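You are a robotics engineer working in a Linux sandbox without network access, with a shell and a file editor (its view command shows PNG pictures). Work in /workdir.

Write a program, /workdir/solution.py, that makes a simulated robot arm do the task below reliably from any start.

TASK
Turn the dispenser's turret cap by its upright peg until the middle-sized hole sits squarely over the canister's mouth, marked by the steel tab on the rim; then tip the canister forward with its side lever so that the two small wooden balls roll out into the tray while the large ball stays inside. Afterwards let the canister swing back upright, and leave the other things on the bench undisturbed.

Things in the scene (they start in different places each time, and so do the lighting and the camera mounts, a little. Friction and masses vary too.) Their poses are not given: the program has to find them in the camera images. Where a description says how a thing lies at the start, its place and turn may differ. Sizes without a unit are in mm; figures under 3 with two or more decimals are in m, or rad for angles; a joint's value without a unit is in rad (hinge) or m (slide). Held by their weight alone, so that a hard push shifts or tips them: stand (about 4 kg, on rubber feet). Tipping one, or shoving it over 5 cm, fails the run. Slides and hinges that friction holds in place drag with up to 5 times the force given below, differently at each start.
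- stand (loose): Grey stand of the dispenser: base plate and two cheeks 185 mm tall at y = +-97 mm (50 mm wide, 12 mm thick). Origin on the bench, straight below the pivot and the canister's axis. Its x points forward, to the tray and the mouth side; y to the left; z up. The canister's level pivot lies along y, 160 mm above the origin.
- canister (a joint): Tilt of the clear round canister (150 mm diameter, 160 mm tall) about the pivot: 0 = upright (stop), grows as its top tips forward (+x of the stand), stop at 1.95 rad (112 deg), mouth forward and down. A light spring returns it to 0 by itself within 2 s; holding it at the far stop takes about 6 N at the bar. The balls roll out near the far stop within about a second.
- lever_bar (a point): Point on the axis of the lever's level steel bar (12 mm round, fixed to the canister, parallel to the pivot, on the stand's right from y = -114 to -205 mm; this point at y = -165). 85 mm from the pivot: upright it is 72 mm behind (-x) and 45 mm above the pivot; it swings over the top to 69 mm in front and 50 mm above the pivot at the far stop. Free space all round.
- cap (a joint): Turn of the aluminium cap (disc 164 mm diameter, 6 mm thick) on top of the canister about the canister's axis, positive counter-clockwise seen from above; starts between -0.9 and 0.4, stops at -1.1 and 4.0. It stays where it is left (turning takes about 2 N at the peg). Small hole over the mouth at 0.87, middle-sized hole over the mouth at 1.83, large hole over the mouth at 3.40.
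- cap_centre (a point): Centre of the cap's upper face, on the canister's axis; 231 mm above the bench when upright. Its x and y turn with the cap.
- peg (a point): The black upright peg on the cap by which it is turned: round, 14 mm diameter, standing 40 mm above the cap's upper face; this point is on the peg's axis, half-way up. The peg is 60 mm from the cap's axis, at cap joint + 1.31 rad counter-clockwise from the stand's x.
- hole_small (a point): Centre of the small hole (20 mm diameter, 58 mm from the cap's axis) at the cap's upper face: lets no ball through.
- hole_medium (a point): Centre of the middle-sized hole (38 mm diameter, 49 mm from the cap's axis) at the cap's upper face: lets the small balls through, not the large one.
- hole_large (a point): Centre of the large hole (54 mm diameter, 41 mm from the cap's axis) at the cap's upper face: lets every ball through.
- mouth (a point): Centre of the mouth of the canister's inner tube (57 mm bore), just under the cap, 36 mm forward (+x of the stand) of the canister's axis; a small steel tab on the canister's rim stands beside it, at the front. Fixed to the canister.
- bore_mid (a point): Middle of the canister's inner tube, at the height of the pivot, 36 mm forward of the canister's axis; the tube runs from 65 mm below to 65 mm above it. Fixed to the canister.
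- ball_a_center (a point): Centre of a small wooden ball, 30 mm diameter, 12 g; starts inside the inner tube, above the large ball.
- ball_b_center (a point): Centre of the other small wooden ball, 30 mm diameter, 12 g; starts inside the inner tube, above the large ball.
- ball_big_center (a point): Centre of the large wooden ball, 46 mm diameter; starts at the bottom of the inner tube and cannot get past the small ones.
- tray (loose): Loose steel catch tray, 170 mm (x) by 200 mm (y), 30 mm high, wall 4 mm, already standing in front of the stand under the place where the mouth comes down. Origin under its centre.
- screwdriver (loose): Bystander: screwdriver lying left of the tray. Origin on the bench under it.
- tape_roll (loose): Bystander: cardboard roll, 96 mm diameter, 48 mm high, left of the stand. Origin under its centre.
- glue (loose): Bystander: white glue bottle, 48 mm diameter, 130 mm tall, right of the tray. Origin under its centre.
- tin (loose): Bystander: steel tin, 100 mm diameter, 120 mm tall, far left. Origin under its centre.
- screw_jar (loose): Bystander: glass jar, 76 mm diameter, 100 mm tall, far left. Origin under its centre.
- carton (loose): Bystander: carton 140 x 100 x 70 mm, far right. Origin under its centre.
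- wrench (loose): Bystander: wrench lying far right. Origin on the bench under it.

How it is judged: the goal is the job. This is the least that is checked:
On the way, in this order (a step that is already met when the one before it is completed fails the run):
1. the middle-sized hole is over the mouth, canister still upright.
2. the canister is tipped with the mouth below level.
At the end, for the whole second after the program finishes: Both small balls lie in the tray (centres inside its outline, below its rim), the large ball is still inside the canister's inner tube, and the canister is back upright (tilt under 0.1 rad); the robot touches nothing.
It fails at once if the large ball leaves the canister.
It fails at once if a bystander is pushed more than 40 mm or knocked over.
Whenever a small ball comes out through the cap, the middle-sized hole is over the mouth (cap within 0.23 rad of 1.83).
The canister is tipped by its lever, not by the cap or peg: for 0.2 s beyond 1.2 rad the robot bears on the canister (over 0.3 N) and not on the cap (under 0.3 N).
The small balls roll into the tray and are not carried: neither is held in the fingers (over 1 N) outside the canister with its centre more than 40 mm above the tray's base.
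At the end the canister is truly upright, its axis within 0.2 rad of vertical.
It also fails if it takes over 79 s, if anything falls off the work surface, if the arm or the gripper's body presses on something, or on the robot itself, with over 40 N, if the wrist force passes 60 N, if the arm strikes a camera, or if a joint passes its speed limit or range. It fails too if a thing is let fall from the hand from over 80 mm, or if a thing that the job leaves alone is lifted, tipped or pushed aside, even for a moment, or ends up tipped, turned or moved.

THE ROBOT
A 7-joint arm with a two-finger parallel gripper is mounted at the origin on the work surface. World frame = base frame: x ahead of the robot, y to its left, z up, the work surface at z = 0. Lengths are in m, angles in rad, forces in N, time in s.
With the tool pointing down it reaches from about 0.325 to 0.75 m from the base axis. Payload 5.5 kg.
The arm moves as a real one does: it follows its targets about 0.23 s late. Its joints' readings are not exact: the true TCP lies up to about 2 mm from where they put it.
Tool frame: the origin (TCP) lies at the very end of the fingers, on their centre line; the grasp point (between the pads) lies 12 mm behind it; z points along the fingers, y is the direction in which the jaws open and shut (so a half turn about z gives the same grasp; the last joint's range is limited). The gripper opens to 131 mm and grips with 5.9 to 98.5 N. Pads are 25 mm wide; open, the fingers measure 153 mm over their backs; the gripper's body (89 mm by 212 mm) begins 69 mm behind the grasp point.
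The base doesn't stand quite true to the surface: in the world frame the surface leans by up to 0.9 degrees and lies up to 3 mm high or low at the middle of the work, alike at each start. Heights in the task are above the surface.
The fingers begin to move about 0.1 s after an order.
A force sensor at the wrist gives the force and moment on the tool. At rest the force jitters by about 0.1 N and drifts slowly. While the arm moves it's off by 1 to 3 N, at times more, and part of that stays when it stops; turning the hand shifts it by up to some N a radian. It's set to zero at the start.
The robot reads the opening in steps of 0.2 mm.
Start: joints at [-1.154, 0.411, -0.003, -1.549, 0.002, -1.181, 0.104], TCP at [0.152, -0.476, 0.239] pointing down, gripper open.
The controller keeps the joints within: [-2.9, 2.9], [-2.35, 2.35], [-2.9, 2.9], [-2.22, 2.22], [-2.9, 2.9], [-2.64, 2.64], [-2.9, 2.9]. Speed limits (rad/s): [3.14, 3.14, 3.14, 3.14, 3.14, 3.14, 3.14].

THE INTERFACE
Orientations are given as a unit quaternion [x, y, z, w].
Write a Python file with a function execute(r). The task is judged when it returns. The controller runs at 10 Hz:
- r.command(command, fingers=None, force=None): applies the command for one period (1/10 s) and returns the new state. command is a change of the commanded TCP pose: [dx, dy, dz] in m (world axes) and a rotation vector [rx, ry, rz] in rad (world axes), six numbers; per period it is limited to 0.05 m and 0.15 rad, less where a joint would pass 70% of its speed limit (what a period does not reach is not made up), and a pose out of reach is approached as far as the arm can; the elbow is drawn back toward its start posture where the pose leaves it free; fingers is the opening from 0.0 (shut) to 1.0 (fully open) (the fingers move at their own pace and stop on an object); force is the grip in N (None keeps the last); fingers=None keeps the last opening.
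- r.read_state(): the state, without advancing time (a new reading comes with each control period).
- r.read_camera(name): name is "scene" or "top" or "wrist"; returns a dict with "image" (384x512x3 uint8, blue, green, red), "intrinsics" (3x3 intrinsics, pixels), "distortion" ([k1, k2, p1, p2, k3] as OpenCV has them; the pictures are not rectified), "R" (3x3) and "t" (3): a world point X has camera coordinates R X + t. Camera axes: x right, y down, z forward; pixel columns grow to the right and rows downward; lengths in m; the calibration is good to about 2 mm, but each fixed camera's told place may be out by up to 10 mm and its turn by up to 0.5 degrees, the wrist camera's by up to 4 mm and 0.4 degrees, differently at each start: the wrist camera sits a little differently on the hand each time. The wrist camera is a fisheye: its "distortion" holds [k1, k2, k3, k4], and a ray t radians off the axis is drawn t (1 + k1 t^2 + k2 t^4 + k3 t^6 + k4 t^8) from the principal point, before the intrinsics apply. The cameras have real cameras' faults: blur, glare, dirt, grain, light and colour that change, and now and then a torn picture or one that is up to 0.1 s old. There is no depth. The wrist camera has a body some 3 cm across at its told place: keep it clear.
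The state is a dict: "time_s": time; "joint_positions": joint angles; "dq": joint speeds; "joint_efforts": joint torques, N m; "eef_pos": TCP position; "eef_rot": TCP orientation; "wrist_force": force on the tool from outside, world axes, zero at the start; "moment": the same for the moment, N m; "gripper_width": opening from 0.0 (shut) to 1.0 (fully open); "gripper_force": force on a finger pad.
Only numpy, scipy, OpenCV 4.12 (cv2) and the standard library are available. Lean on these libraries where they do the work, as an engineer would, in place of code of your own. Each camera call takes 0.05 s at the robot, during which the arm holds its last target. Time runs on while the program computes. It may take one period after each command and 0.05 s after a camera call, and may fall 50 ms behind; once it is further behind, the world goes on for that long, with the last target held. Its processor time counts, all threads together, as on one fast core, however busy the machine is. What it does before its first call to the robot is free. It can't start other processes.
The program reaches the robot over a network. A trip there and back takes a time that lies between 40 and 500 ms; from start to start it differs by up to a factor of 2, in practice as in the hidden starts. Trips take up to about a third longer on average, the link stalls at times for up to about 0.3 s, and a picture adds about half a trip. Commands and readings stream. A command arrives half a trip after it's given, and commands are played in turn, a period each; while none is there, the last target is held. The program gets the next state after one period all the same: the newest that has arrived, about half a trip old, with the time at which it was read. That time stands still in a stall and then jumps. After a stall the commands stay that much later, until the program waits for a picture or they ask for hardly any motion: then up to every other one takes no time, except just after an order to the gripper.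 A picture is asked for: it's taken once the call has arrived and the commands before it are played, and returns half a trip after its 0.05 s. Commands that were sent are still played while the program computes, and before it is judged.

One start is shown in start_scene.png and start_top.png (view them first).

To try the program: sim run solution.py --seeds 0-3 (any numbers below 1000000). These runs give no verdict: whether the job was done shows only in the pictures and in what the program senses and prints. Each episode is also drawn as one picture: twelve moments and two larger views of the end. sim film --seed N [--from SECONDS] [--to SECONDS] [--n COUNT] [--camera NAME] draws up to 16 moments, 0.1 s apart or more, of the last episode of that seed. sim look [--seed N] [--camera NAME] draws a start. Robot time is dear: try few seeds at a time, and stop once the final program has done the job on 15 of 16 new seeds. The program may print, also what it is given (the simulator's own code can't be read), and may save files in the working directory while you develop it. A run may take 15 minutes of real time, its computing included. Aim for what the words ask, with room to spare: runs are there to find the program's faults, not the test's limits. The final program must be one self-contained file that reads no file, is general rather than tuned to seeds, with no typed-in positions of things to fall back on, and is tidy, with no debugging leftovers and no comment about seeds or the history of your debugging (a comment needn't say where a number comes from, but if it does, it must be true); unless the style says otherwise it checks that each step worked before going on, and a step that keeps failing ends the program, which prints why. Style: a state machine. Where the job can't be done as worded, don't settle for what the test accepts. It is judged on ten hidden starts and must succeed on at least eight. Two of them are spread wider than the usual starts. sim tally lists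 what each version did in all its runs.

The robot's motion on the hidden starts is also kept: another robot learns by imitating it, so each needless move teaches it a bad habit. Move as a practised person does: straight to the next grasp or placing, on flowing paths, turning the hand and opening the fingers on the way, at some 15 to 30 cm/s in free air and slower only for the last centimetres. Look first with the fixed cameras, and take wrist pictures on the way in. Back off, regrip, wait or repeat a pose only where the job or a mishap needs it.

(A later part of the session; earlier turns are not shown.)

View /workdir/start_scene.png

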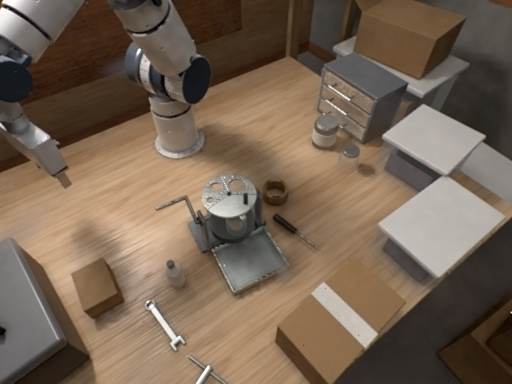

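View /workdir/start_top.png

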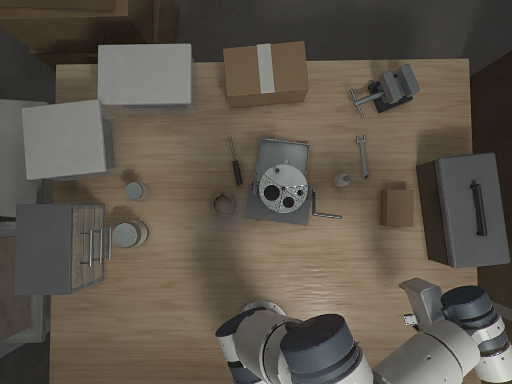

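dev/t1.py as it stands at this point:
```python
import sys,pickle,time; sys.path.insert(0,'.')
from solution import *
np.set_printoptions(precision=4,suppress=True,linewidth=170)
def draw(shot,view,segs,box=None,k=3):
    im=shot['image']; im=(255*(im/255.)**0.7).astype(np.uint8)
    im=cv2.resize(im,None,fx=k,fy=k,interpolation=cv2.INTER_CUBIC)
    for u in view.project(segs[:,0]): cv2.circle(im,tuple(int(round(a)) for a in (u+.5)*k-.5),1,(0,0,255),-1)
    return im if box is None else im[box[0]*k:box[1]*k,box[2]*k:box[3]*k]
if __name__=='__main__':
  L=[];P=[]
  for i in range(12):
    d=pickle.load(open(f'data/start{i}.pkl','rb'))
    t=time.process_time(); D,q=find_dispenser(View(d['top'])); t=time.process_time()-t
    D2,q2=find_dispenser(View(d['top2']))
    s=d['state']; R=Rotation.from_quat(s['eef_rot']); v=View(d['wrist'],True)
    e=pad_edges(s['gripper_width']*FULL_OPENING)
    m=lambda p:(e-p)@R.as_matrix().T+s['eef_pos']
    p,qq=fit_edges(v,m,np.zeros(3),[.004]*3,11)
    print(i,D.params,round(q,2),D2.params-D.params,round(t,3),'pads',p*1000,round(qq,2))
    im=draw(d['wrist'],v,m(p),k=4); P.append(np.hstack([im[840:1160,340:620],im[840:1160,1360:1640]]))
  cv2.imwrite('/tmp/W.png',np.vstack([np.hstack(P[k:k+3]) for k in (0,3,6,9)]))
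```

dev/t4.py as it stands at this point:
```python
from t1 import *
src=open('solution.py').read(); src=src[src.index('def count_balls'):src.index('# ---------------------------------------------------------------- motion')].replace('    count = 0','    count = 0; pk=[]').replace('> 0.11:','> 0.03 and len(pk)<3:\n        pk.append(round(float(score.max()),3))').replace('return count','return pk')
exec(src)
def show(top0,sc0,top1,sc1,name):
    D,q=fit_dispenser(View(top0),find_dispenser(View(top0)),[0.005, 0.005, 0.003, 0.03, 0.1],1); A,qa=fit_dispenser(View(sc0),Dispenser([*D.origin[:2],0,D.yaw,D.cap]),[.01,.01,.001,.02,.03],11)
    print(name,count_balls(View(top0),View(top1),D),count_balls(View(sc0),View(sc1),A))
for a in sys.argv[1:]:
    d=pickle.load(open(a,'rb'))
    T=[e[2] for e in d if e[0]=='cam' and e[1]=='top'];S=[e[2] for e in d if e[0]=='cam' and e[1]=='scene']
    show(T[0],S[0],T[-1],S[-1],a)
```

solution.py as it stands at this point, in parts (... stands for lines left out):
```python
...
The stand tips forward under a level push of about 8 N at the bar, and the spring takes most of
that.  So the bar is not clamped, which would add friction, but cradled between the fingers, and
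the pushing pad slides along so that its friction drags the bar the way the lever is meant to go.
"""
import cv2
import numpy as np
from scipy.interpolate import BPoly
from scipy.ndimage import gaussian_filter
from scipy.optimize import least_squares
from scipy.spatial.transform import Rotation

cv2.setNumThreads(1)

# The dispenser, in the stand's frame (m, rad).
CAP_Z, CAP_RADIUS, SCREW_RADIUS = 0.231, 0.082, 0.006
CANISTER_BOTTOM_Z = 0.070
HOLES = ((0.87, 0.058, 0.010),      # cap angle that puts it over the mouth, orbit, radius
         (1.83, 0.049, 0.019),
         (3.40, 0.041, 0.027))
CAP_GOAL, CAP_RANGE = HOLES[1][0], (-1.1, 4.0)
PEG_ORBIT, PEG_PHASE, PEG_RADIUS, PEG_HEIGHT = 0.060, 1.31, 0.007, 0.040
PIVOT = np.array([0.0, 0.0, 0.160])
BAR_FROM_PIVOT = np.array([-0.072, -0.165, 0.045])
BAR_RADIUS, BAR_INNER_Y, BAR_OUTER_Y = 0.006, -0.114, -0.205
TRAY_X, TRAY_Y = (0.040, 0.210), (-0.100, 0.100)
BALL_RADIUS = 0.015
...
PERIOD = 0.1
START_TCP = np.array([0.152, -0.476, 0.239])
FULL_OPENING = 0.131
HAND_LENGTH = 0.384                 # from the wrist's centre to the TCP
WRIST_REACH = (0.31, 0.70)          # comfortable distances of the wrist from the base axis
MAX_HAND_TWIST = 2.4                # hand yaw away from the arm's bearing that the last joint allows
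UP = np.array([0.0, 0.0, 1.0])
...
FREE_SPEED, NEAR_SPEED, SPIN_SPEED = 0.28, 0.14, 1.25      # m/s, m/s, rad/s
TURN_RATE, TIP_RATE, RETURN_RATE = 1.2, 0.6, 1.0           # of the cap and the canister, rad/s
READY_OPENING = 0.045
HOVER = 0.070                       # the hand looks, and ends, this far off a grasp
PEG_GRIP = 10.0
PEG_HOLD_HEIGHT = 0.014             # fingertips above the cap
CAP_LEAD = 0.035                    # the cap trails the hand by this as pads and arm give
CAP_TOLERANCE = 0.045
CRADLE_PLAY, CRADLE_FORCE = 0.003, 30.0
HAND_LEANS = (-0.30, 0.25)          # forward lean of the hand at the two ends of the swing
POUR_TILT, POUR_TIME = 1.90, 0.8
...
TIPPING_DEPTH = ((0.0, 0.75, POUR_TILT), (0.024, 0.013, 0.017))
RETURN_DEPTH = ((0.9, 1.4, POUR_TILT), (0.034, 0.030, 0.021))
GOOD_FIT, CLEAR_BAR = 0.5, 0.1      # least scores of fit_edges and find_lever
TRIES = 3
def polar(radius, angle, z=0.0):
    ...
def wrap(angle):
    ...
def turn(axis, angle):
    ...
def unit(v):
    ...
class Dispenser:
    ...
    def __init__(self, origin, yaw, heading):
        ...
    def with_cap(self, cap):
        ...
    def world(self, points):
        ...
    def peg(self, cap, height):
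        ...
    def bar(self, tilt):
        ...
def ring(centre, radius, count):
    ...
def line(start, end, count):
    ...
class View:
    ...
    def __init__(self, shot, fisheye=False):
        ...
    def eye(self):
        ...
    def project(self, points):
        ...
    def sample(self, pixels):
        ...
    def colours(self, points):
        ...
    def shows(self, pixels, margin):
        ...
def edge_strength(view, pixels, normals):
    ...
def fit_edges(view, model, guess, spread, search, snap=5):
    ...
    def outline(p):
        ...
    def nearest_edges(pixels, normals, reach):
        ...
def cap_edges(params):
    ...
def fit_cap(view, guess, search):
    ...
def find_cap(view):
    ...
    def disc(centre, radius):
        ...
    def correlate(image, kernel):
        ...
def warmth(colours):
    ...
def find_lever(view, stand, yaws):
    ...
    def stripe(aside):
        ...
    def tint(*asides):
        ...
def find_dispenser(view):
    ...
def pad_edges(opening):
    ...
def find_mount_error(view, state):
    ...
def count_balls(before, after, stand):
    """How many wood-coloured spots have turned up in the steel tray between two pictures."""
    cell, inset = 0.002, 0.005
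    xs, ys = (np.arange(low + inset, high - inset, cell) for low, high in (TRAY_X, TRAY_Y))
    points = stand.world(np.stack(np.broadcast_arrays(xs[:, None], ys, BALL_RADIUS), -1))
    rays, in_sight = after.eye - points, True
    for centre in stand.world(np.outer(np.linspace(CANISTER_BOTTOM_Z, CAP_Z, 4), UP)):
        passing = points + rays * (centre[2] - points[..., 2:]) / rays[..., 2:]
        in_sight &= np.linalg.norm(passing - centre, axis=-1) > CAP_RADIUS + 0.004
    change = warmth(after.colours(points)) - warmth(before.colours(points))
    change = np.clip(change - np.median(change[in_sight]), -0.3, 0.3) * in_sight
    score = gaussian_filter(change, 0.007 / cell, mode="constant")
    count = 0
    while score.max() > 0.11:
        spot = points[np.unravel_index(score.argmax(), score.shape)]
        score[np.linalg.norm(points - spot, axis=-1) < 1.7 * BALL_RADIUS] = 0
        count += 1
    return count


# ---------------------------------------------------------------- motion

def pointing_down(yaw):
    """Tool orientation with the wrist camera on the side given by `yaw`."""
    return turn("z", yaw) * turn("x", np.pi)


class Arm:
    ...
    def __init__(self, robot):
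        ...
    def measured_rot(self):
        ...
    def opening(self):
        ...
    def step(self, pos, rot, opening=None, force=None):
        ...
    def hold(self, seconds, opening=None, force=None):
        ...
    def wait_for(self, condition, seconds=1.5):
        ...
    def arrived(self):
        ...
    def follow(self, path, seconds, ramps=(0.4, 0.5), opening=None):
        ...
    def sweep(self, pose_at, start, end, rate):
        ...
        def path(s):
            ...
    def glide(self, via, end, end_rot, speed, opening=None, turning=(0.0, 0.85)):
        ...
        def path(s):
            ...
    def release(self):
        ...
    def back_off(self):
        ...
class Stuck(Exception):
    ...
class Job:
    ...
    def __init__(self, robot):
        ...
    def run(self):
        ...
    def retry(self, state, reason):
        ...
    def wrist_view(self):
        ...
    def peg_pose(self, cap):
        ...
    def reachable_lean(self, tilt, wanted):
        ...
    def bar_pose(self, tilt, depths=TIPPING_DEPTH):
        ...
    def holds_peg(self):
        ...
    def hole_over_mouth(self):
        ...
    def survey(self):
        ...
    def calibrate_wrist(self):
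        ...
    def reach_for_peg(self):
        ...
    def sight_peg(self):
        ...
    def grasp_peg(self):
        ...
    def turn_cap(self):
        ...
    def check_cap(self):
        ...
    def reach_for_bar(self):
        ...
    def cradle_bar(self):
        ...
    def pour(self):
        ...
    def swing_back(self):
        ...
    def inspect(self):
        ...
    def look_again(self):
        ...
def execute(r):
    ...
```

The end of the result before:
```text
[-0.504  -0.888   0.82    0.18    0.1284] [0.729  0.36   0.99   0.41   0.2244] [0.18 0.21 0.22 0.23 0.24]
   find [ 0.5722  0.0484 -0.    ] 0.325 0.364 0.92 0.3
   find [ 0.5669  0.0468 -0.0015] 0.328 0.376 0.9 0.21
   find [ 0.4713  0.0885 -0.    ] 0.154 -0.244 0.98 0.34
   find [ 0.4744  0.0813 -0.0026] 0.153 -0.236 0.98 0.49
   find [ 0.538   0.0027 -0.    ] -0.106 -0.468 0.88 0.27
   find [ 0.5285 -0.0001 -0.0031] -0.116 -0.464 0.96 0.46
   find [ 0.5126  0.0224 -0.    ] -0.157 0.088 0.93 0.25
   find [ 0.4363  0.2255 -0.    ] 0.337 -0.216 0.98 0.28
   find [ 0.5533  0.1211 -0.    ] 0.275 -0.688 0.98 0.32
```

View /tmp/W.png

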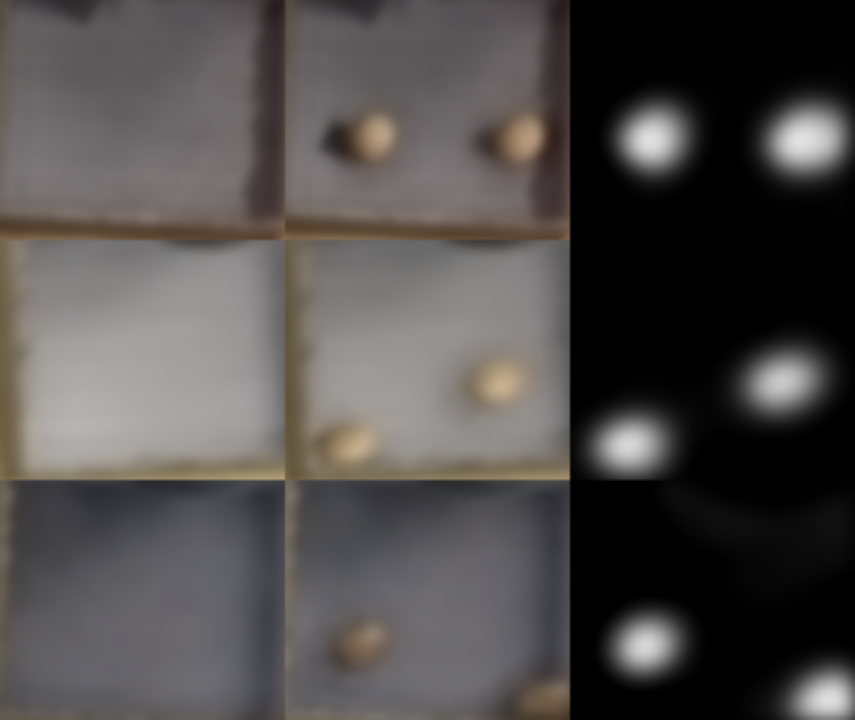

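```bash
cd /workdir; python3 - <<'E'
s=open('solution.py').read()
i=s.index('    change = np.clip(change - np.median'); j=s.index('# ---------------------------------------------------------------- motion')
s=s[:i]+'''    score = gaussian_filter((change - np.median(change[in_sight])) * in_sight, 0.004 / cell)
    spots, spot_count = label(score > 0.14)
    count = 0
    for spot in (score * (spots == k + 1) for k in range(spot_count)):
        core = np.argwhere(spot > spot.max() / 2).astype(np.float32)
        length = 2 * cell * cv2.minEnclosingCircle(core)[1]
        print('      spot', round(spot.max(), 2), round(length * 1000)) #DBG
        count += int(length > BALL_RADIUS) + int(length > 3.4 * BALL_RADIUS)    # two may touch
    return count


'''+s[j:]
s=s.replace('import gaussian_filter','import gaussian_filter, label')
open('solution.py','w').write(s)
E
cat > dev/t4.py <<'E'
from t1 import *
import io,contextlib
for f in sys.argv[1:]:
    L=[e for e in pickle.load(open(f,'rb')) if e[0]=='cam']; S=[View(e[2]) for e in L if e[1]=='scene']; T=[View(e[2]) for e in L if e[1]=='top']
    with contextlib.redirect_stdout(io.StringIO()): D=find_dispenser(T[0]); A,q=fit_cap(S[0],D,11)
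    b=io.StringIO()
    with contextlib.redirect_stdout(b): print('top=',count_balls(T[0],T[-1],D)); print('scene=',count_balls(S[0],S[-1],A))
    print(f,round(q,2),' '.join(b.getvalue().split()))
E
python3 dev/t4.py data/v[1-4]_*.pkl data/e2_*.pkl; grep -v '#DBG' solution.py
```

```text
data/v1_1.pkl 0.99 spot 0.25 12 top= 0 spot 0.14 0 scene= 0
data/v1_2.pkl 0.8 top= 0 scene= 0
data/v2_1.pkl 0.99 spot 0.32 27 spot 0.35 29 top= 2 spot 0.22 23 spot 0.24 27 scene= 2
data/v3_3.pkl 0.75 spot 0.37 30 spot 0.34 29 top= 2 spot 0.33 48 spot 0.35 36 scene= 2
data/v3_5.pkl 0.76 spot 0.35 28 spot 0.34 30 top= 2 spot 0.36 31 spot 0.32 32 scene= 2
data/v3_7.pkl 0.78 spot 0.37 27 spot 0.35 32 top= 2 spot 0.33 36 spot 0.35 35 scene= 2
data/v3_9.pkl 0.91 spot 0.4 30 spot 0.36 27 top= 2 spot 0.42 30 spot 0.37 26 scene= 2
data/v4_120.pkl 0.87 spot 0.35 27 spot 0.37 27 top= 2 spot 0.34 32 spot 0.35 33 scene= 2
data/v4_130.pkl 0.82 spot 0.33 29 spot 0.37 28 top= 2 spot 0.29 34 spot 0.3 29 scene= 2
data/v4_135.pkl 0.95 spot 0.4 28 spot 0.42 28 top= 2 spot 0.36 30 spot 0.36 27 scene= 2
data/v4_136.pkl 0.97 spot 0.31 28 spot 0.33 29 top= 2 spot 0.23 30 spot 0.26 42 scene= 2
data/v4_152.pkl 0.8 spot 0.4 26 spot 0.36 26 top= 2 spot 0.33 36 spot 0.32 34 scene= 2
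data/v4_155.pkl 0.59 spot 0.35 28 spot 0.35 30 top= 2 spot 0.28 44 spot 0.31 40 scene= 2
data/e2_0.pkl 0.97 spot 0.3 28 spot 0.39 29 top= 2 spot 0.16 12 scene= 0
data/e2_10.pkl 1.0 spot 0.44 30 spot 0.41 31 top= 2 spot 0.36 32 spot 0.36 30 scene= 2
data/e2_4.pkl 0.81 spot 0.38 27 spot 0.4 29 top= 2 spot 0.33 34 spot 0.4 40 scene= 2
"""Turret dispenser: turn the middle-sized hole over the mouth, then pour by the lever.

The top camera finds the dispenser and the wrist camera refines it, both by fitting the known
edges of the cap and the lever.  The job is the state machine in `Job`: each state checks its
result and names the next state.

The stand tips forward under a level push of about 8 N at the bar, and the spring takes most of
that.  So the bar is not clamped, which would add friction, but cradled between the fingers, and
the pushing pad slides along so that its friction drags the bar the way the lever is meant to go.
"""
import cv2
import numpy as np
from scipy.interpolate import BPoly
from scipy.ndimage import gaussian_filter, label
from scipy.optimize import least_squares
from scipy.spatial.transform import Rotation

cv2.setNumThreads(1)

# The dispenser, in the stand's frame (m, rad).
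CAP_Z, CAP_RADIUS, SCREW_RADIUS = 0.231, 0.082, 0.006
CANISTER_BOTTOM_Z = 0.070
HOLES = ((0.87, 0.058, 0.010),      # cap angle that puts it over the mouth, orbit, radius
         (1.83, 0.049, 0.019),
         (3.40, 0.041, 0.027))
CAP_GOAL, CAP_RANGE = HOLES[1][0], (-1.1, 4.0)
PEG_ORBIT, PEG_PHASE, PEG_RADIUS, PEG_HEIGHT = 0.060, 1.31, 0.007, 0.040
PIVOT = np.array([0.0, 0.0, 0.160])
BAR_FROM_PIVOT = np.array([-0.072, -0.165, 0.045])
BAR_RADIUS, BAR_INNER_Y, BAR_OUTER_Y = 0.006, -0.114, -0.205
TRAY_X, TRAY_Y = (0.040, 0.210), (-0.100, 0.100)
BALL_RADIUS = 0.015

# The robot.
PERIOD = 0.1
START_TCP = np.array([0.152, -0.476, 0.239])
FULL_OPENING = 0.131
HAND_LENGTH = 0.384                 # from the wrist's centre to the TCP
WRIST_REACH = (0.31, 0.70)          # comfortable distances of the wrist from the base axis
MAX_HAND_TWIST = 2.4                # hand yaw away from the arm's bearing that the last joint allows
UP = np.array([0.0, 0.0, 1.0])

# How the job is done.
FREE_SPEED, NEAR_SPEED, SPIN_SPEED = 0.28, 0.14, 1.25      # m/s, m/s, rad/s
TURN_RATE, TIP_RATE, RETURN_RATE = 1.2, 0.6, 1.0           # of the cap and the canister, rad/s
READY_OPENING = 0.045
HOVER = 0.070                       # the hand looks, and ends, this far off a grasp
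PEG_GRIP = 10.0
PEG_HOLD_HEIGHT = 0.014             # fingertips above the cap
CAP_LEAD = 0.035                    # the cap trails the hand by this as pads and arm give
CAP_TOLERANCE = 0.045
CRADLE_PLAY, CRADLE_FORCE = 0.003, 30.0
HAND_LEANS = (-0.30, 0.25)          # forward lean of the hand at the two ends of the swing
POUR_TILT, POUR_TIME = 1.90, 0.8
# How far the fingertips reach past the bar's axis, as (tilts, depths).
TIPPING_DEPTH = ((0.0, 0.75, POUR_TILT), (0.024, 0.013, 0.017))
RETURN_DEPTH = ((0.9, 1.4, POUR_TILT), (0.034, 0.030, 0.021))
GOOD_FIT, CLEAR_BAR = 0.5, 0.1      # least scores of fit_edges and find_lever
TRIES = 3


def polar(radius, angle, z=0.0):
    return np.stack(np.broadcast_arrays(radius * np.cos(angle), radius * np.sin(angle), z), -1)


def wrap(angle):
    return (angle + np.pi) % (2 * np.pi) - np.pi


def turn(axis, angle):
    return Rotation.from_rotvec(np.multiply.outer(angle, np.eye(3)["xyz".index(axis)]))


def unit(v):
    return v / np.linalg.norm(v, axis=-1, keepdims=True)


class Dispenser:
    """Where the stand is, and which way it and its cap face in the world."""

    def __init__(self, origin, yaw, heading):
        self.origin, self.yaw, self.heading = np.array(origin, float), yaw, heading
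        self.cap = np.mean(CAP_RANGE) + wrap(heading - yaw - np.mean(CAP_RANGE))
        self.rot = turn("z", yaw)

    def with_cap(self, cap):
        return Dispenser(self.origin, self.yaw, self.yaw + cap)

    def world(self, points):
        return np.asarray(points) @ self.rot.as_matrix().T + self.origin

    def peg(self, cap, height):
        return self.world(polar(PEG_ORBIT, cap + PEG_PHASE, CAP_Z + height))

    def bar(self, tilt):
        return self.world(PIVOT + turn("y", tilt).apply(BAR_FROM_PIVOT))


# ---------------------------------------------------------------- vision

def ring(centre, radius, count):
    angles = np.linspace(0, 2 * np.pi, count, endpoint=False)
    return centre + polar(radius, angles[:, None] + [0.0, 0.02])


def line(start, end, count):
    points = np.linspace(start, end, count)
    return np.stack([points, points + 0.001 * unit(np.subtract(end, start))], 1)


class View:
    """One picture with its calibration."""

    def __init__(self, shot, fisheye=False):
        self.image = cv2.GaussianBlur(shot["image"].astype(np.float32), (0, 0), 0.7)
        self.K, self.distortion, self.R, self.t = (
            np.array(shot[key], float) for key in ("intrinsics", "distortion", "R", "t"))
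        self.fisheye = fisheye
        self.last_row = len(self.image)         # what lies below is hidden

    @property
    def eye(self):
        return -self.R.T @ self.t

    def project(self, points):
        local = points.reshape(1, -1, 3) @ self.R.T + self.t
        lens = cv2.fisheye.projectPoints if self.fisheye else cv2.projectPoints
        pixels = lens(local, np.zeros(3), np.zeros(3), self.K, self.distortion)[0]
        return pixels.reshape(points.shape[:-1] + (2,))

    def sample(self, pixels):
        """Colours at a 2-D array of pixels."""
        return cv2.remap(self.image, pixels.astype(np.float32), None, cv2.INTER_LINEAR,
                         borderMode=cv2.BORDER_REPLICATE)

    def colours(self, points):
        return self.sample(self.project(points))

    def shows(self, pixels, margin):
        corner = [self.image.shape[1] - margin, min(len(self.image) - margin, self.last_row)]
        return np.all((pixels > margin) & (pixels < corner), -1)


def edge_strength(view, pixels, normals):
    """Contrast, 0 to 1, across each edge's normal at pixels[edge, k]."""
    ahead, behind = view.sample(pixels + normals[:, None]), view.sample(pixels - normals[:, None])
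    change = np.linalg.norm(ahead - behind, axis=-1) / (ahead.mean((1, 2))[:, None] + 20)
    return change / (change + 0.2)


def fit_edges(view, model, guess, spread, search, snap=5):
    """Fit model(params), an outline of short world segments, to the edges in a picture.

    The whole outline is first slid by up to `search` pixels, then each segment is drawn to the
    edge within `snap` pixels of it, in narrowing steps.  `spread` is how far each parameter may
    be from its guess.  Returns the parameters and the share of the outline that lies on an edge,
    weighted by contrast so that stretches lost in glare hardly count.
    """
    params, spread = np.array(guess, float), np.asarray(spread, float)
    keep = view.shows(view.project(model(params)[:, 0]), 4 + search / 2)
    if keep.sum() < 30:
        return params, 0.0

    def outline(p):
        ends = view.project(model(p)[keep])
        return ends[:, 0], unit(ends[:, 1] - ends[:, 0]) @ [[0, 1], [-1, 0]]

    def nearest_edges(pixels, normals, reach):
        offsets = np.arange(-reach, reach + 0.1, 0.25)
        probes = pixels[:, None] + offsets[:, None] * normals[:, None]
        strength = edge_strength(view, probes, normals)
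        return offsets[(strength * (1 - 0.2 * (offsets / reach) ** 2)).argmax(1)], strength.max(1)

    pixels, normals = outline(params)
    steps = np.arange(-search, search + 0.1, 1.0 if search < 12 else 2.0)
    shifts = np.stack(np.meshgrid(steps, steps), -1).reshape(-1, 2)
    shift = shifts[edge_strength(view, pixels[::2, None] + shifts, normals[::2]).sum(0).argmax()]
    slopes = np.stack([np.sum((outline(params + 0.01 * d)[0] - pixels) * normals, 1) / 0.01
                       for d in np.diag(spread)], 1)
    for reach in (r for r in (14, 10, 7, 5, 3, 2) if r <= snap):
        miss, weight = nearest_edges(pixels + shift, normals, reach)
        moved = (params - guess) / spread
        design = np.vstack([weight[:, None] * slopes, 0.5 * np.eye(len(params))])
        wanted = np.r_[weight * (miss + normals @ shift + slopes @ moved), np.zeros(len(params))]
        moved = least_squares(lambda z: design @ z - wanted, moved, jac=lambda z: design.copy(),
                              loss="soft_l1", f_scale=0.1 * reach, ftol=1e-3).x
        params, shift = guess + moved * spread, np.zeros(2)
        pixels, normals = outline(params)
    miss, weight = nearest_edges(pixels, normals, 6)
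    return params, weight[np.abs(miss) < 1.6].sum() / max(weight.sum(), 0.15 * len(weight))


def cap_edges(params):
    """Outline of the cap's rim and holes, for the stand's origin and the cap's heading."""
    rings = [ring(CAP_Z * UP, CAP_RADIUS, 72)]
    for (angle, orbit, radius), count in zip(HOLES, (16, 30, 38)):
        rings.append(ring(polar(orbit, params[3] - angle, CAP_Z), radius, count))
    return np.concatenate(rings) + params[:3]


def fit_cap(view, guess, search):
    """The dispenser with its origin and its cap's heading refined, and the fit's support."""
    # In the wrist camera the cap is large, and only there does its size tell its height.
    snap, height_spread = (14, 0.003) if view.fisheye else (5, 0.0001)
    params, support = fit_edges(view, cap_edges, np.r_[guess.origin, guess.heading],
                                [0.01, 0.01, height_spread, 0.1], search, snap)
    return Dispenser(params[:3], guess.yaw, params[3]), support


def find_cap(view):
    """A coarse pose, yaw apart: the cap's pattern of holes, matched over the arm's reach."""
    cell = 0.004
    xs, ys = np.arange(0.18, 0.88, cell), np.arange(-0.48, 0.48, cell)
    plane = np.stack(np.broadcast_arrays(xs[:, None], ys, CAP_Z), -1)
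    grey = np.log(view.colours(plane) + 20).mean(-1)
    grey -= grey.mean()
    half = int(CAP_RADIUS / cell)
    ticks = cell * np.arange(-half, half + 1)
    grid = np.stack(np.broadcast_arrays(ticks[:, None], ticks, 0.0), -1)

    def disc(centre, radius):
        return np.clip((radius - np.linalg.norm(grid - centre, axis=-1)) / cell + 0.5, 0, 1)

    def correlate(image, kernel):
        return cv2.matchTemplate(image, kernel.astype(np.float32), cv2.TM_CCORR)

    face = disc(0.0, CAP_RADIUS - cell) > 0.5
    variance = correlate(grey ** 2, face) - correlate(grey, face) ** 2 / face.sum()
    contrast = np.sqrt(np.maximum(variance, 0) + face.sum() * 0.03 ** 2)
    angles = np.linspace(-np.pi, np.pi, 48, endpoint=False)
    scores = []
    for angle in angles:
        dark = disc(0.0, SCREW_RADIUS) + disc(polar(PEG_ORBIT, angle + PEG_PHASE), PEG_RADIUS)
        dark += sum(disc(polar(orbit, angle - at), radius) for at, orbit, radius in HOLES)
        pattern = (dark[face].mean() - dark) * face
        scores.append(correlate(grey, pattern / np.linalg.norm(pattern)) / contrast)
    k, i, j = np.unravel_index(np.argmax(scores), np.shape(scores))
    return Dispenser([xs[i + half], ys[j + half], 0.0], 0.0, angles[k])


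def warmth(colours):
    """High on wood, low on steel and paint, whatever the brightness."""
    return np.log((colours[..., 2] + 20) / (colours[..., 0] + 20))


def find_lever(view, stand, yaws):
    """The dispenser at that one of `yaws` where the bar is seen, and how clearly it is.

    The bar is a grey stripe across the wood with an edge on both flanks; a highlight along it
    gives edges too, but neither its width nor its colour.
    """
    x, _, z = PIVOT + BAR_FROM_PIVOT
    turns = turn("z", yaws).as_matrix().transpose(0, 2, 1)

    def stripe(aside):
        ends = [[x + aside, y, z] for y in (BAR_INNER_Y - 0.012, BAR_OUTER_Y + 0.003)]
        first, last = np.moveaxis(view.project(stand.origin + ends @ turns), 1, 0)
        return np.linspace(first, last, 20, axis=1)

    def tint(*asides):
        return np.mean([warmth(view.sample(stripe(aside))) for aside in asides], 0)

    beside = np.minimum(tint(0.009, 0.012), tint(-0.009, -0.012))
    greyer = (beside - tint(-0.004, 0.0, 0.004)).mean(1)
    near, far = stripe(-BAR_RADIUS), stripe(BAR_RADIUS)
    normals = unit((far - near).mean(1))
    edged = np.minimum(*(edge_strength(view, flank, normals).mean(1) for flank in (near, far)))
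    score = greyer + 0.3 * edged
    found = Dispenser(stand.origin, wrap(yaws[score.argmax()]), stand.heading)
    return found, score.max() - np.median(score)


def find_dispenser(view):
    """The dispenser in a picture taken from above, or None."""
    stand, support = fit_cap(view, find_cap(view), 3)
    stand, clarity = find_lever(view, stand, stand.heading - np.arange(*CAP_RANGE, 0.004))
    return stand if support > GOOD_FIT and clarity > CLEAR_BAR else None


def pad_edges(opening):
    """Outline of the two finger pads as the wrist camera sees them, in the tool frame."""
    parts = []
    for side in (1, -1):
        face, back = side * opening / 2, side * (opening / 2 + 0.002)
        parts += [line([-0.009, face, -0.001], [0.009, face, -0.001], 12),
                  line([-0.012, face, -0.003], [-0.012, face, -0.017], 10),
                  line([0.012, back, -0.004], [0.012, back, -0.026], 10)]
    return np.concatenate(parts)


def find_mount_error(view, state):
    """How far the wrist camera sits from its told place, in the tool frame."""
    pads, rot = pad_edges(state["gripper_width"] * FULL_OPENING), Rotation.from_quat(state["eef_rot"])
    return fit_edges(view, lambda error: (pads - error) @ rot.as_matrix().T + state["eef_pos"],
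                     np.zeros(3), [0.004] * 3, 11)


def count_balls(before, after, stand):
    """How many wood-coloured spots have turned up in the steel tray between two pictures."""
    cell, inset = 0.002, 0.005
    xs, ys = (np.arange(low + inset, high - inset, cell) for low, high in (TRAY_X, TRAY_Y))
    points = stand.world(np.stack(np.broadcast_arrays(xs[:, None], ys, BALL_RADIUS), -1))
    rays, in_sight = after.eye - points, True
    for centre in stand.world(np.outer(np.linspace(CANISTER_BOTTOM_Z, CAP_Z, 4), UP)):
        passing = points + rays * (centre[2] - points[..., 2:]) / rays[..., 2:]
        in_sight &= np.linalg.norm(passing - centre, axis=-1) > CAP_RADIUS + 0.004
    change = warmth(after.colours(points)) - warmth(before.colours(points))
    score = gaussian_filter((change - np.median(change[in_sight])) * in_sight, 0.004 / cell)
    spots, spot_count = label(score > 0.14)
    count = 0
    for spot in (score * (spots == k + 1) for k in range(spot_count)):
        core = np.argwhere(spot > spot.max() / 2).astype(np.float32)
        length = 2 * cell * cv2.minEnclosingCircle(core)[1]
        count += int(length > BALL_RADIUS) + int(length > 3.4 * BALL_RADIUS)    # two may touch
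    return count


# ---------------------------------------------------------------- motion

def pointing_down(yaw):
    """Tool orientation with the wrist camera on the side given by `yaw`."""
    return turn("z", yaw) * turn("x", np.pi)


class Arm:
    """Streams smooth paths to the controller and keeps track of the commanded pose."""

    def __init__(self, robot):
        self.robot = robot
        self.state = robot.read_state()
        self.pos = START_TCP.copy()
        self.rot = pointing_down(self.measured_rot.as_euler("ZYX")[0])

    @property
    def measured_rot(self):
        return Rotation.from_quat(self.state["eef_rot"])

    @property
    def opening(self):
        return self.state["gripper_width"] * FULL_OPENING

    def step(self, pos, rot, opening=None, force=None):
        change = np.r_[pos - self.pos, (rot * self.rot.inv()).as_rotvec()]
        fingers = None if opening is None else opening / FULL_OPENING
        self.state = self.robot.command(change, fingers=fingers, force=force)
        self.pos, self.rot = pos, rot

    def hold(self, seconds, opening=None, force=None):
        for _ in range(round(seconds / PERIOD)):
            self.step(self.pos, self.rot, opening, force)

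    def wait_for(self, condition, seconds=1.5):
        for _ in range(round(seconds / PERIOD)):
            if condition():
                return True
            self.hold(PERIOD)
        return False

    def arrived(self):
        """Wait for the hand to reach its target; if it does not, go on from where it is."""
        if self.wait_for(lambda: np.linalg.norm(self.state["eef_pos"] - self.pos) < 0.005):
            return True
        self.pos, self.rot = np.array(self.state["eef_pos"]), self.measured_rot
        return False

    def follow(self, path, seconds, ramps=(0.4, 0.5), opening=None):
        """Run path(s) from 0 to 1 at a rate of 1 / `seconds`, easing in and out over `ramps`."""
        count = int(np.ceil((seconds + sum(ramps) / 2) / PERIOD))
        t = (np.arange(count) + 0.5) * PERIOD
        rate = np.minimum(1, np.minimum(t / ramps[0], t[::-1] / ramps[1]))
        pos, rot = path(np.cumsum(rate) / rate.sum())
        for k in range(count):
            self.step(pos[k], rot[k], opening)

    def sweep(self, pose_at, start, end, rate):
        """Carry on from the present pose along pose_at(angle), from one angle to another."""
        offset = self.pos - pose_at(start)[0]

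        def path(s):
            pos, rot = pose_at(start + s * (end - start))
            return pos + offset, rot

        self.follow(path, abs(end - start) / rate)

    def glide(self, via, end, end_rot, speed, opening=None, turning=(0.0, 0.85)):
        """A Bezier curve through free air; the hand turns over the `turning` part of it."""
        curve = BPoly(np.array([self.pos, *via, end])[:, None], [0, 1])
        knots = np.linspace(0, 1, 200)
        arc = np.r_[0, np.cumsum(np.linalg.norm(np.diff(curve(knots), axis=0), axis=1))]
        start_rot, spin = self.rot, (end_rot * self.rot.inv()).as_rotvec()

        def path(s):
            turned = Rotation.from_rotvec(np.outer(np.interp(s, turning, [0, 1]), spin))
            return curve(np.interp(s * arc[-1], arc, knots)), turned * start_rot

        spin_time = np.linalg.norm(spin) / SPIN_SPEED / (turning[1] - turning[0])
        self.follow(path, max(arc[-1] / speed, spin_time), (0.3, 0.6), opening)

    def release(self):
        self.hold(0.2, READY_OPENING)

    def back_off(self):
        self.release()
        self.glide([], self.pos - self.rot.apply(HOVER * UP), self.rot, FREE_SPEED)


# ---------------------------------------------------------------- the job

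class Stuck(Exception):
    """A step keeps failing."""


class Job:
    """The state machine.  Each state is a method that returns the next one, or None."""

    def __init__(self, robot):
        self.robot = robot
        self.arm = Arm(robot)
        self.dispenser = None
        self.at_start = []              # each fixed camera's first picture and the dispenser in it
        self.mount_error = np.zeros(3)
        self.lead = 0.0                 # how far the hand is ahead of the peg it pushes
        self.failures = {}

    def run(self):
        state = self.survey
        try:
            while state:
                state = state()
        except Stuck as reason:
            print(f"Stopped in {state.__name__}: {reason}.")

    def retry(self, state, reason):
        self.failures[reason] = self.failures.get(reason, 0) + 1
        if self.failures[reason] >= TRIES:
            raise Stuck(reason)
        print(f"Trying again: {reason}.")
        return state

    def wrist_view(self):
        view = View(self.robot.read_camera("wrist"), fisheye=True)
        tcp, rot = self.arm.state["eef_pos"], self.arm.measured_rot
        view.t = view.t - view.R @ rot.apply(self.mount_error)
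        view.last_row = view.project(tcp + rot.apply([-0.010, 0.0, 0.0]))[1]
        return view

    def peg_pose(self, cap):
        """The hand on the peg: jaws along the peg's path, camera over the cap."""
        stand = self.dispenser
        bearing = np.arctan2(stand.origin[1], stand.origin[0])
        twist = np.maximum(wrap(stand.yaw - bearing) + cap + PEG_PHASE - np.pi, -MAX_HAND_TWIST)
        return stand.peg(cap, PEG_HOLD_HEIGHT), pointing_down(bearing + twist)

    def reachable_lean(self, tilt, wanted):
        """The hand's lean nearest to `wanted` that keeps the wrist within easy reach."""
        leans = np.linspace(-0.5, 0.5, 101)
        forward = self.dispenser.rot.apply([1.0, 0.0, 0.0])
        wrists = self.dispenser.bar(tilt) + np.outer(HAND_LENGTH * np.sin(leans), forward)
        reach = np.linalg.norm(wrists[:, :2], axis=1)
        strain = np.abs(reach - np.clip(reach, *WRIST_REACH))
        return leans[np.argmin(100 * strain + np.abs(leans - wanted))]

    def bar_pose(self, tilt, depths=TIPPING_DEPTH):
        """The hand astride the bar, its rear pad touching, leaning with the lever."""
        ends = (0.0, POUR_TILT)
        lean = np.interp(tilt, ends, list(map(self.reachable_lean, ends, HAND_LEANS)))
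        rot = self.dispenser.rot * turn("y", lean) * pointing_down(np.pi / 2)
        from_bar = np.multiply.outer(np.interp(tilt, *depths), UP) + [0.0, CRADLE_PLAY / 2, 0.0]
        return self.dispenser.bar(tilt) + rot.apply(from_bar), rot

    def holds_peg(self):
        return abs(self.arm.opening - 2 * PEG_RADIUS) < 0.004

    def hole_over_mouth(self):
        return abs(self.dispenser.cap - CAP_GOAL) < CAP_TOLERANCE

    # The states, in the order of the job.

    def survey(self):
        top = View(self.robot.read_camera("top"))
        self.dispenser = find_dispenser(top)
        if self.dispenser is None:
            return self.retry(self.survey, "the top camera does not show the dispenser")
        scene = View(self.robot.read_camera("scene"))
        self.at_start = [("top", top, self.dispenser),
                         ("scene", scene, fit_cap(scene, self.dispenser, 11)[0])]
        return self.calibrate_wrist

    def calibrate_wrist(self):
        view = View(self.robot.read_camera("wrist"), fisheye=True)
        self.mount_error, support = find_mount_error(view, self.robot.read_state())
        if support < GOOD_FIT:
            return self.retry(self.calibrate_wrist, "the wrist camera does not show the pads")
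        return self.reach_for_peg

    def reach_for_peg(self):
        pos, rot = self.peg_pose(self.dispenser.cap)
        hover = pos + HOVER * UP
        rise = self.arm.pos + [0.25, 0.25, 1.2] * (hover - self.arm.pos)
        self.arm.glide([rise, hover + 0.03 * UP], hover, rot, FREE_SPEED, READY_OPENING)
        return self.sight_peg

    def sight_peg(self):
        self.arm.hold(0.2)
        found, support = fit_cap(self.wrist_view(), self.dispenser, 30)
        if support < GOOD_FIT:
            return self.retry(self.sight_peg, "the wrist camera does not show the cap")
        self.dispenser = found
        return self.grasp_peg

    def grasp_peg(self):
        pos, rot = self.peg_pose(self.dispenser.cap)
        self.arm.glide([pos + 0.06 * UP, pos + 0.03 * UP], pos, rot, NEAR_SPEED, turning=(0, 0.6))
        self.arm.hold(0.3, 0.0, PEG_GRIP)
        self.arm.wait_for(lambda: self.arm.state["gripper_force"] > PEG_GRIP / 2)
        self.lead = 0.0
        if self.arm.arrived() and self.holds_peg():
            return self.turn_cap
        self.arm.back_off()
        return self.retry(self.sight_peg, "the fingers missed the peg")

    def turn_cap(self):
        stand = self.dispenser
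        lead = CAP_LEAD * np.sign(CAP_GOAL - stand.cap)
        self.arm.sweep(self.peg_pose, stand.cap + self.lead, CAP_GOAL + lead, TURN_RATE)
        self.dispenser, self.lead = stand.with_cap(CAP_GOAL), lead
        self.arm.hold(0.3)
        return self.check_cap

    def check_cap(self):
        view = self.wrist_view()
        found, support = fit_cap(view, self.dispenser, 10)
        if support < GOOD_FIT or not self.holds_peg():
            self.arm.back_off()
            return self.retry(self.look_again, "lost track of the cap while turning it")
        with_lever, clarity = find_lever(view, found, found.yaw + np.arange(-0.1, 0.1, 0.002))
        self.dispenser = with_lever if clarity > CLEAR_BAR else found
        if not self.hole_over_mouth():
            return self.retry(self.turn_cap, "the hole is not squarely over the mouth")
        return self.reach_for_bar

    def reach_for_bar(self):
        pos, rot = self.bar_pose(0.0)
        self.arm.release()
        above = self.dispenser.peg(CAP_GOAL, PEG_HEIGHT + 0.06)
        via = [above, above, pos - rot.apply(0.11 * UP), pos - rot.apply(0.08 * UP)]
        self.arm.glide(via, pos, rot, FREE_SPEED, turning=(0.08, 0.8))
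        return self.cradle_bar

    def cradle_bar(self):
        self.arm.hold(0.2, 2 * BAR_RADIUS + CRADLE_PLAY, CRADLE_FORCE)
        if self.arm.arrived():
            return self.pour
        self.arm.back_off()
        return self.retry(self.look_again, "the hand did not get astride the bar")

    def pour(self):
        self.arm.sweep(self.bar_pose, 0.0, POUR_TILT, TIP_RATE)
        # Sinking slowly keeps the pad's friction pressing the bar down while the balls roll out.
        pos, rot = self.bar_pose(POUR_TILT, RETURN_DEPTH)
        for point in np.linspace(self.arm.pos, pos, round(POUR_TIME / PERIOD) + 1)[1:]:
            self.arm.step(point, rot)
        return self.swing_back

    def swing_back(self):
        spring_felt = self.arm.state["gripper_force"] > 0.5
        self.arm.sweep(lambda tilt: self.bar_pose(tilt, RETURN_DEPTH), POUR_TILT, 0.0, RETURN_RATE)
        self.arm.back_off()
        if not spring_felt:
            return self.retry(self.look_again, "the lever was not between the fingers")
        return self.inspect

    def inspect(self):
        upright, balls = False, 0
        for name, first_view, stand in self.at_start:
            view = View(self.robot.read_camera(name))
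            now, support = fit_cap(view, stand.with_cap(CAP_GOAL), 4)
            upright |= support > GOOD_FIT and np.linalg.norm(now.origin - stand.origin) < 0.006
            balls = max(balls, count_balls(first_view, view, stand))
        if not upright:
            self.arm.hold(1.0)
            return self.retry(self.inspect, "the canister is not seen back upright in its place")
        if balls < 2:
            return self.retry(self.look_again, "two balls are not seen in the tray")
        print("Done: two balls in the tray, canister upright.")
        return None

    def look_again(self):
        """After a mishap: find cap and lever afresh from above, and go on with what is left."""
        pos, rot = self.peg_pose(CAP_GOAL)
        hover = pos + HOVER * UP
        if np.linalg.norm(hover - self.arm.pos) > 0.01:
            above = np.r_[self.arm.pos[:2], hover[2] + 0.02]
            self.arm.glide([above, above], hover, rot, FREE_SPEED)
        self.arm.hold(0.3)
        found = find_dispenser(self.wrist_view())
        if found is None:
            return self.retry(self.look_again, "the wrist camera does not show cap and lever")
        self.dispenser = found
        return self.reach_for_bar if self.hole_over_mouth() else self.reach_for_peg


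def execute(r):
    Job(r).run()
```

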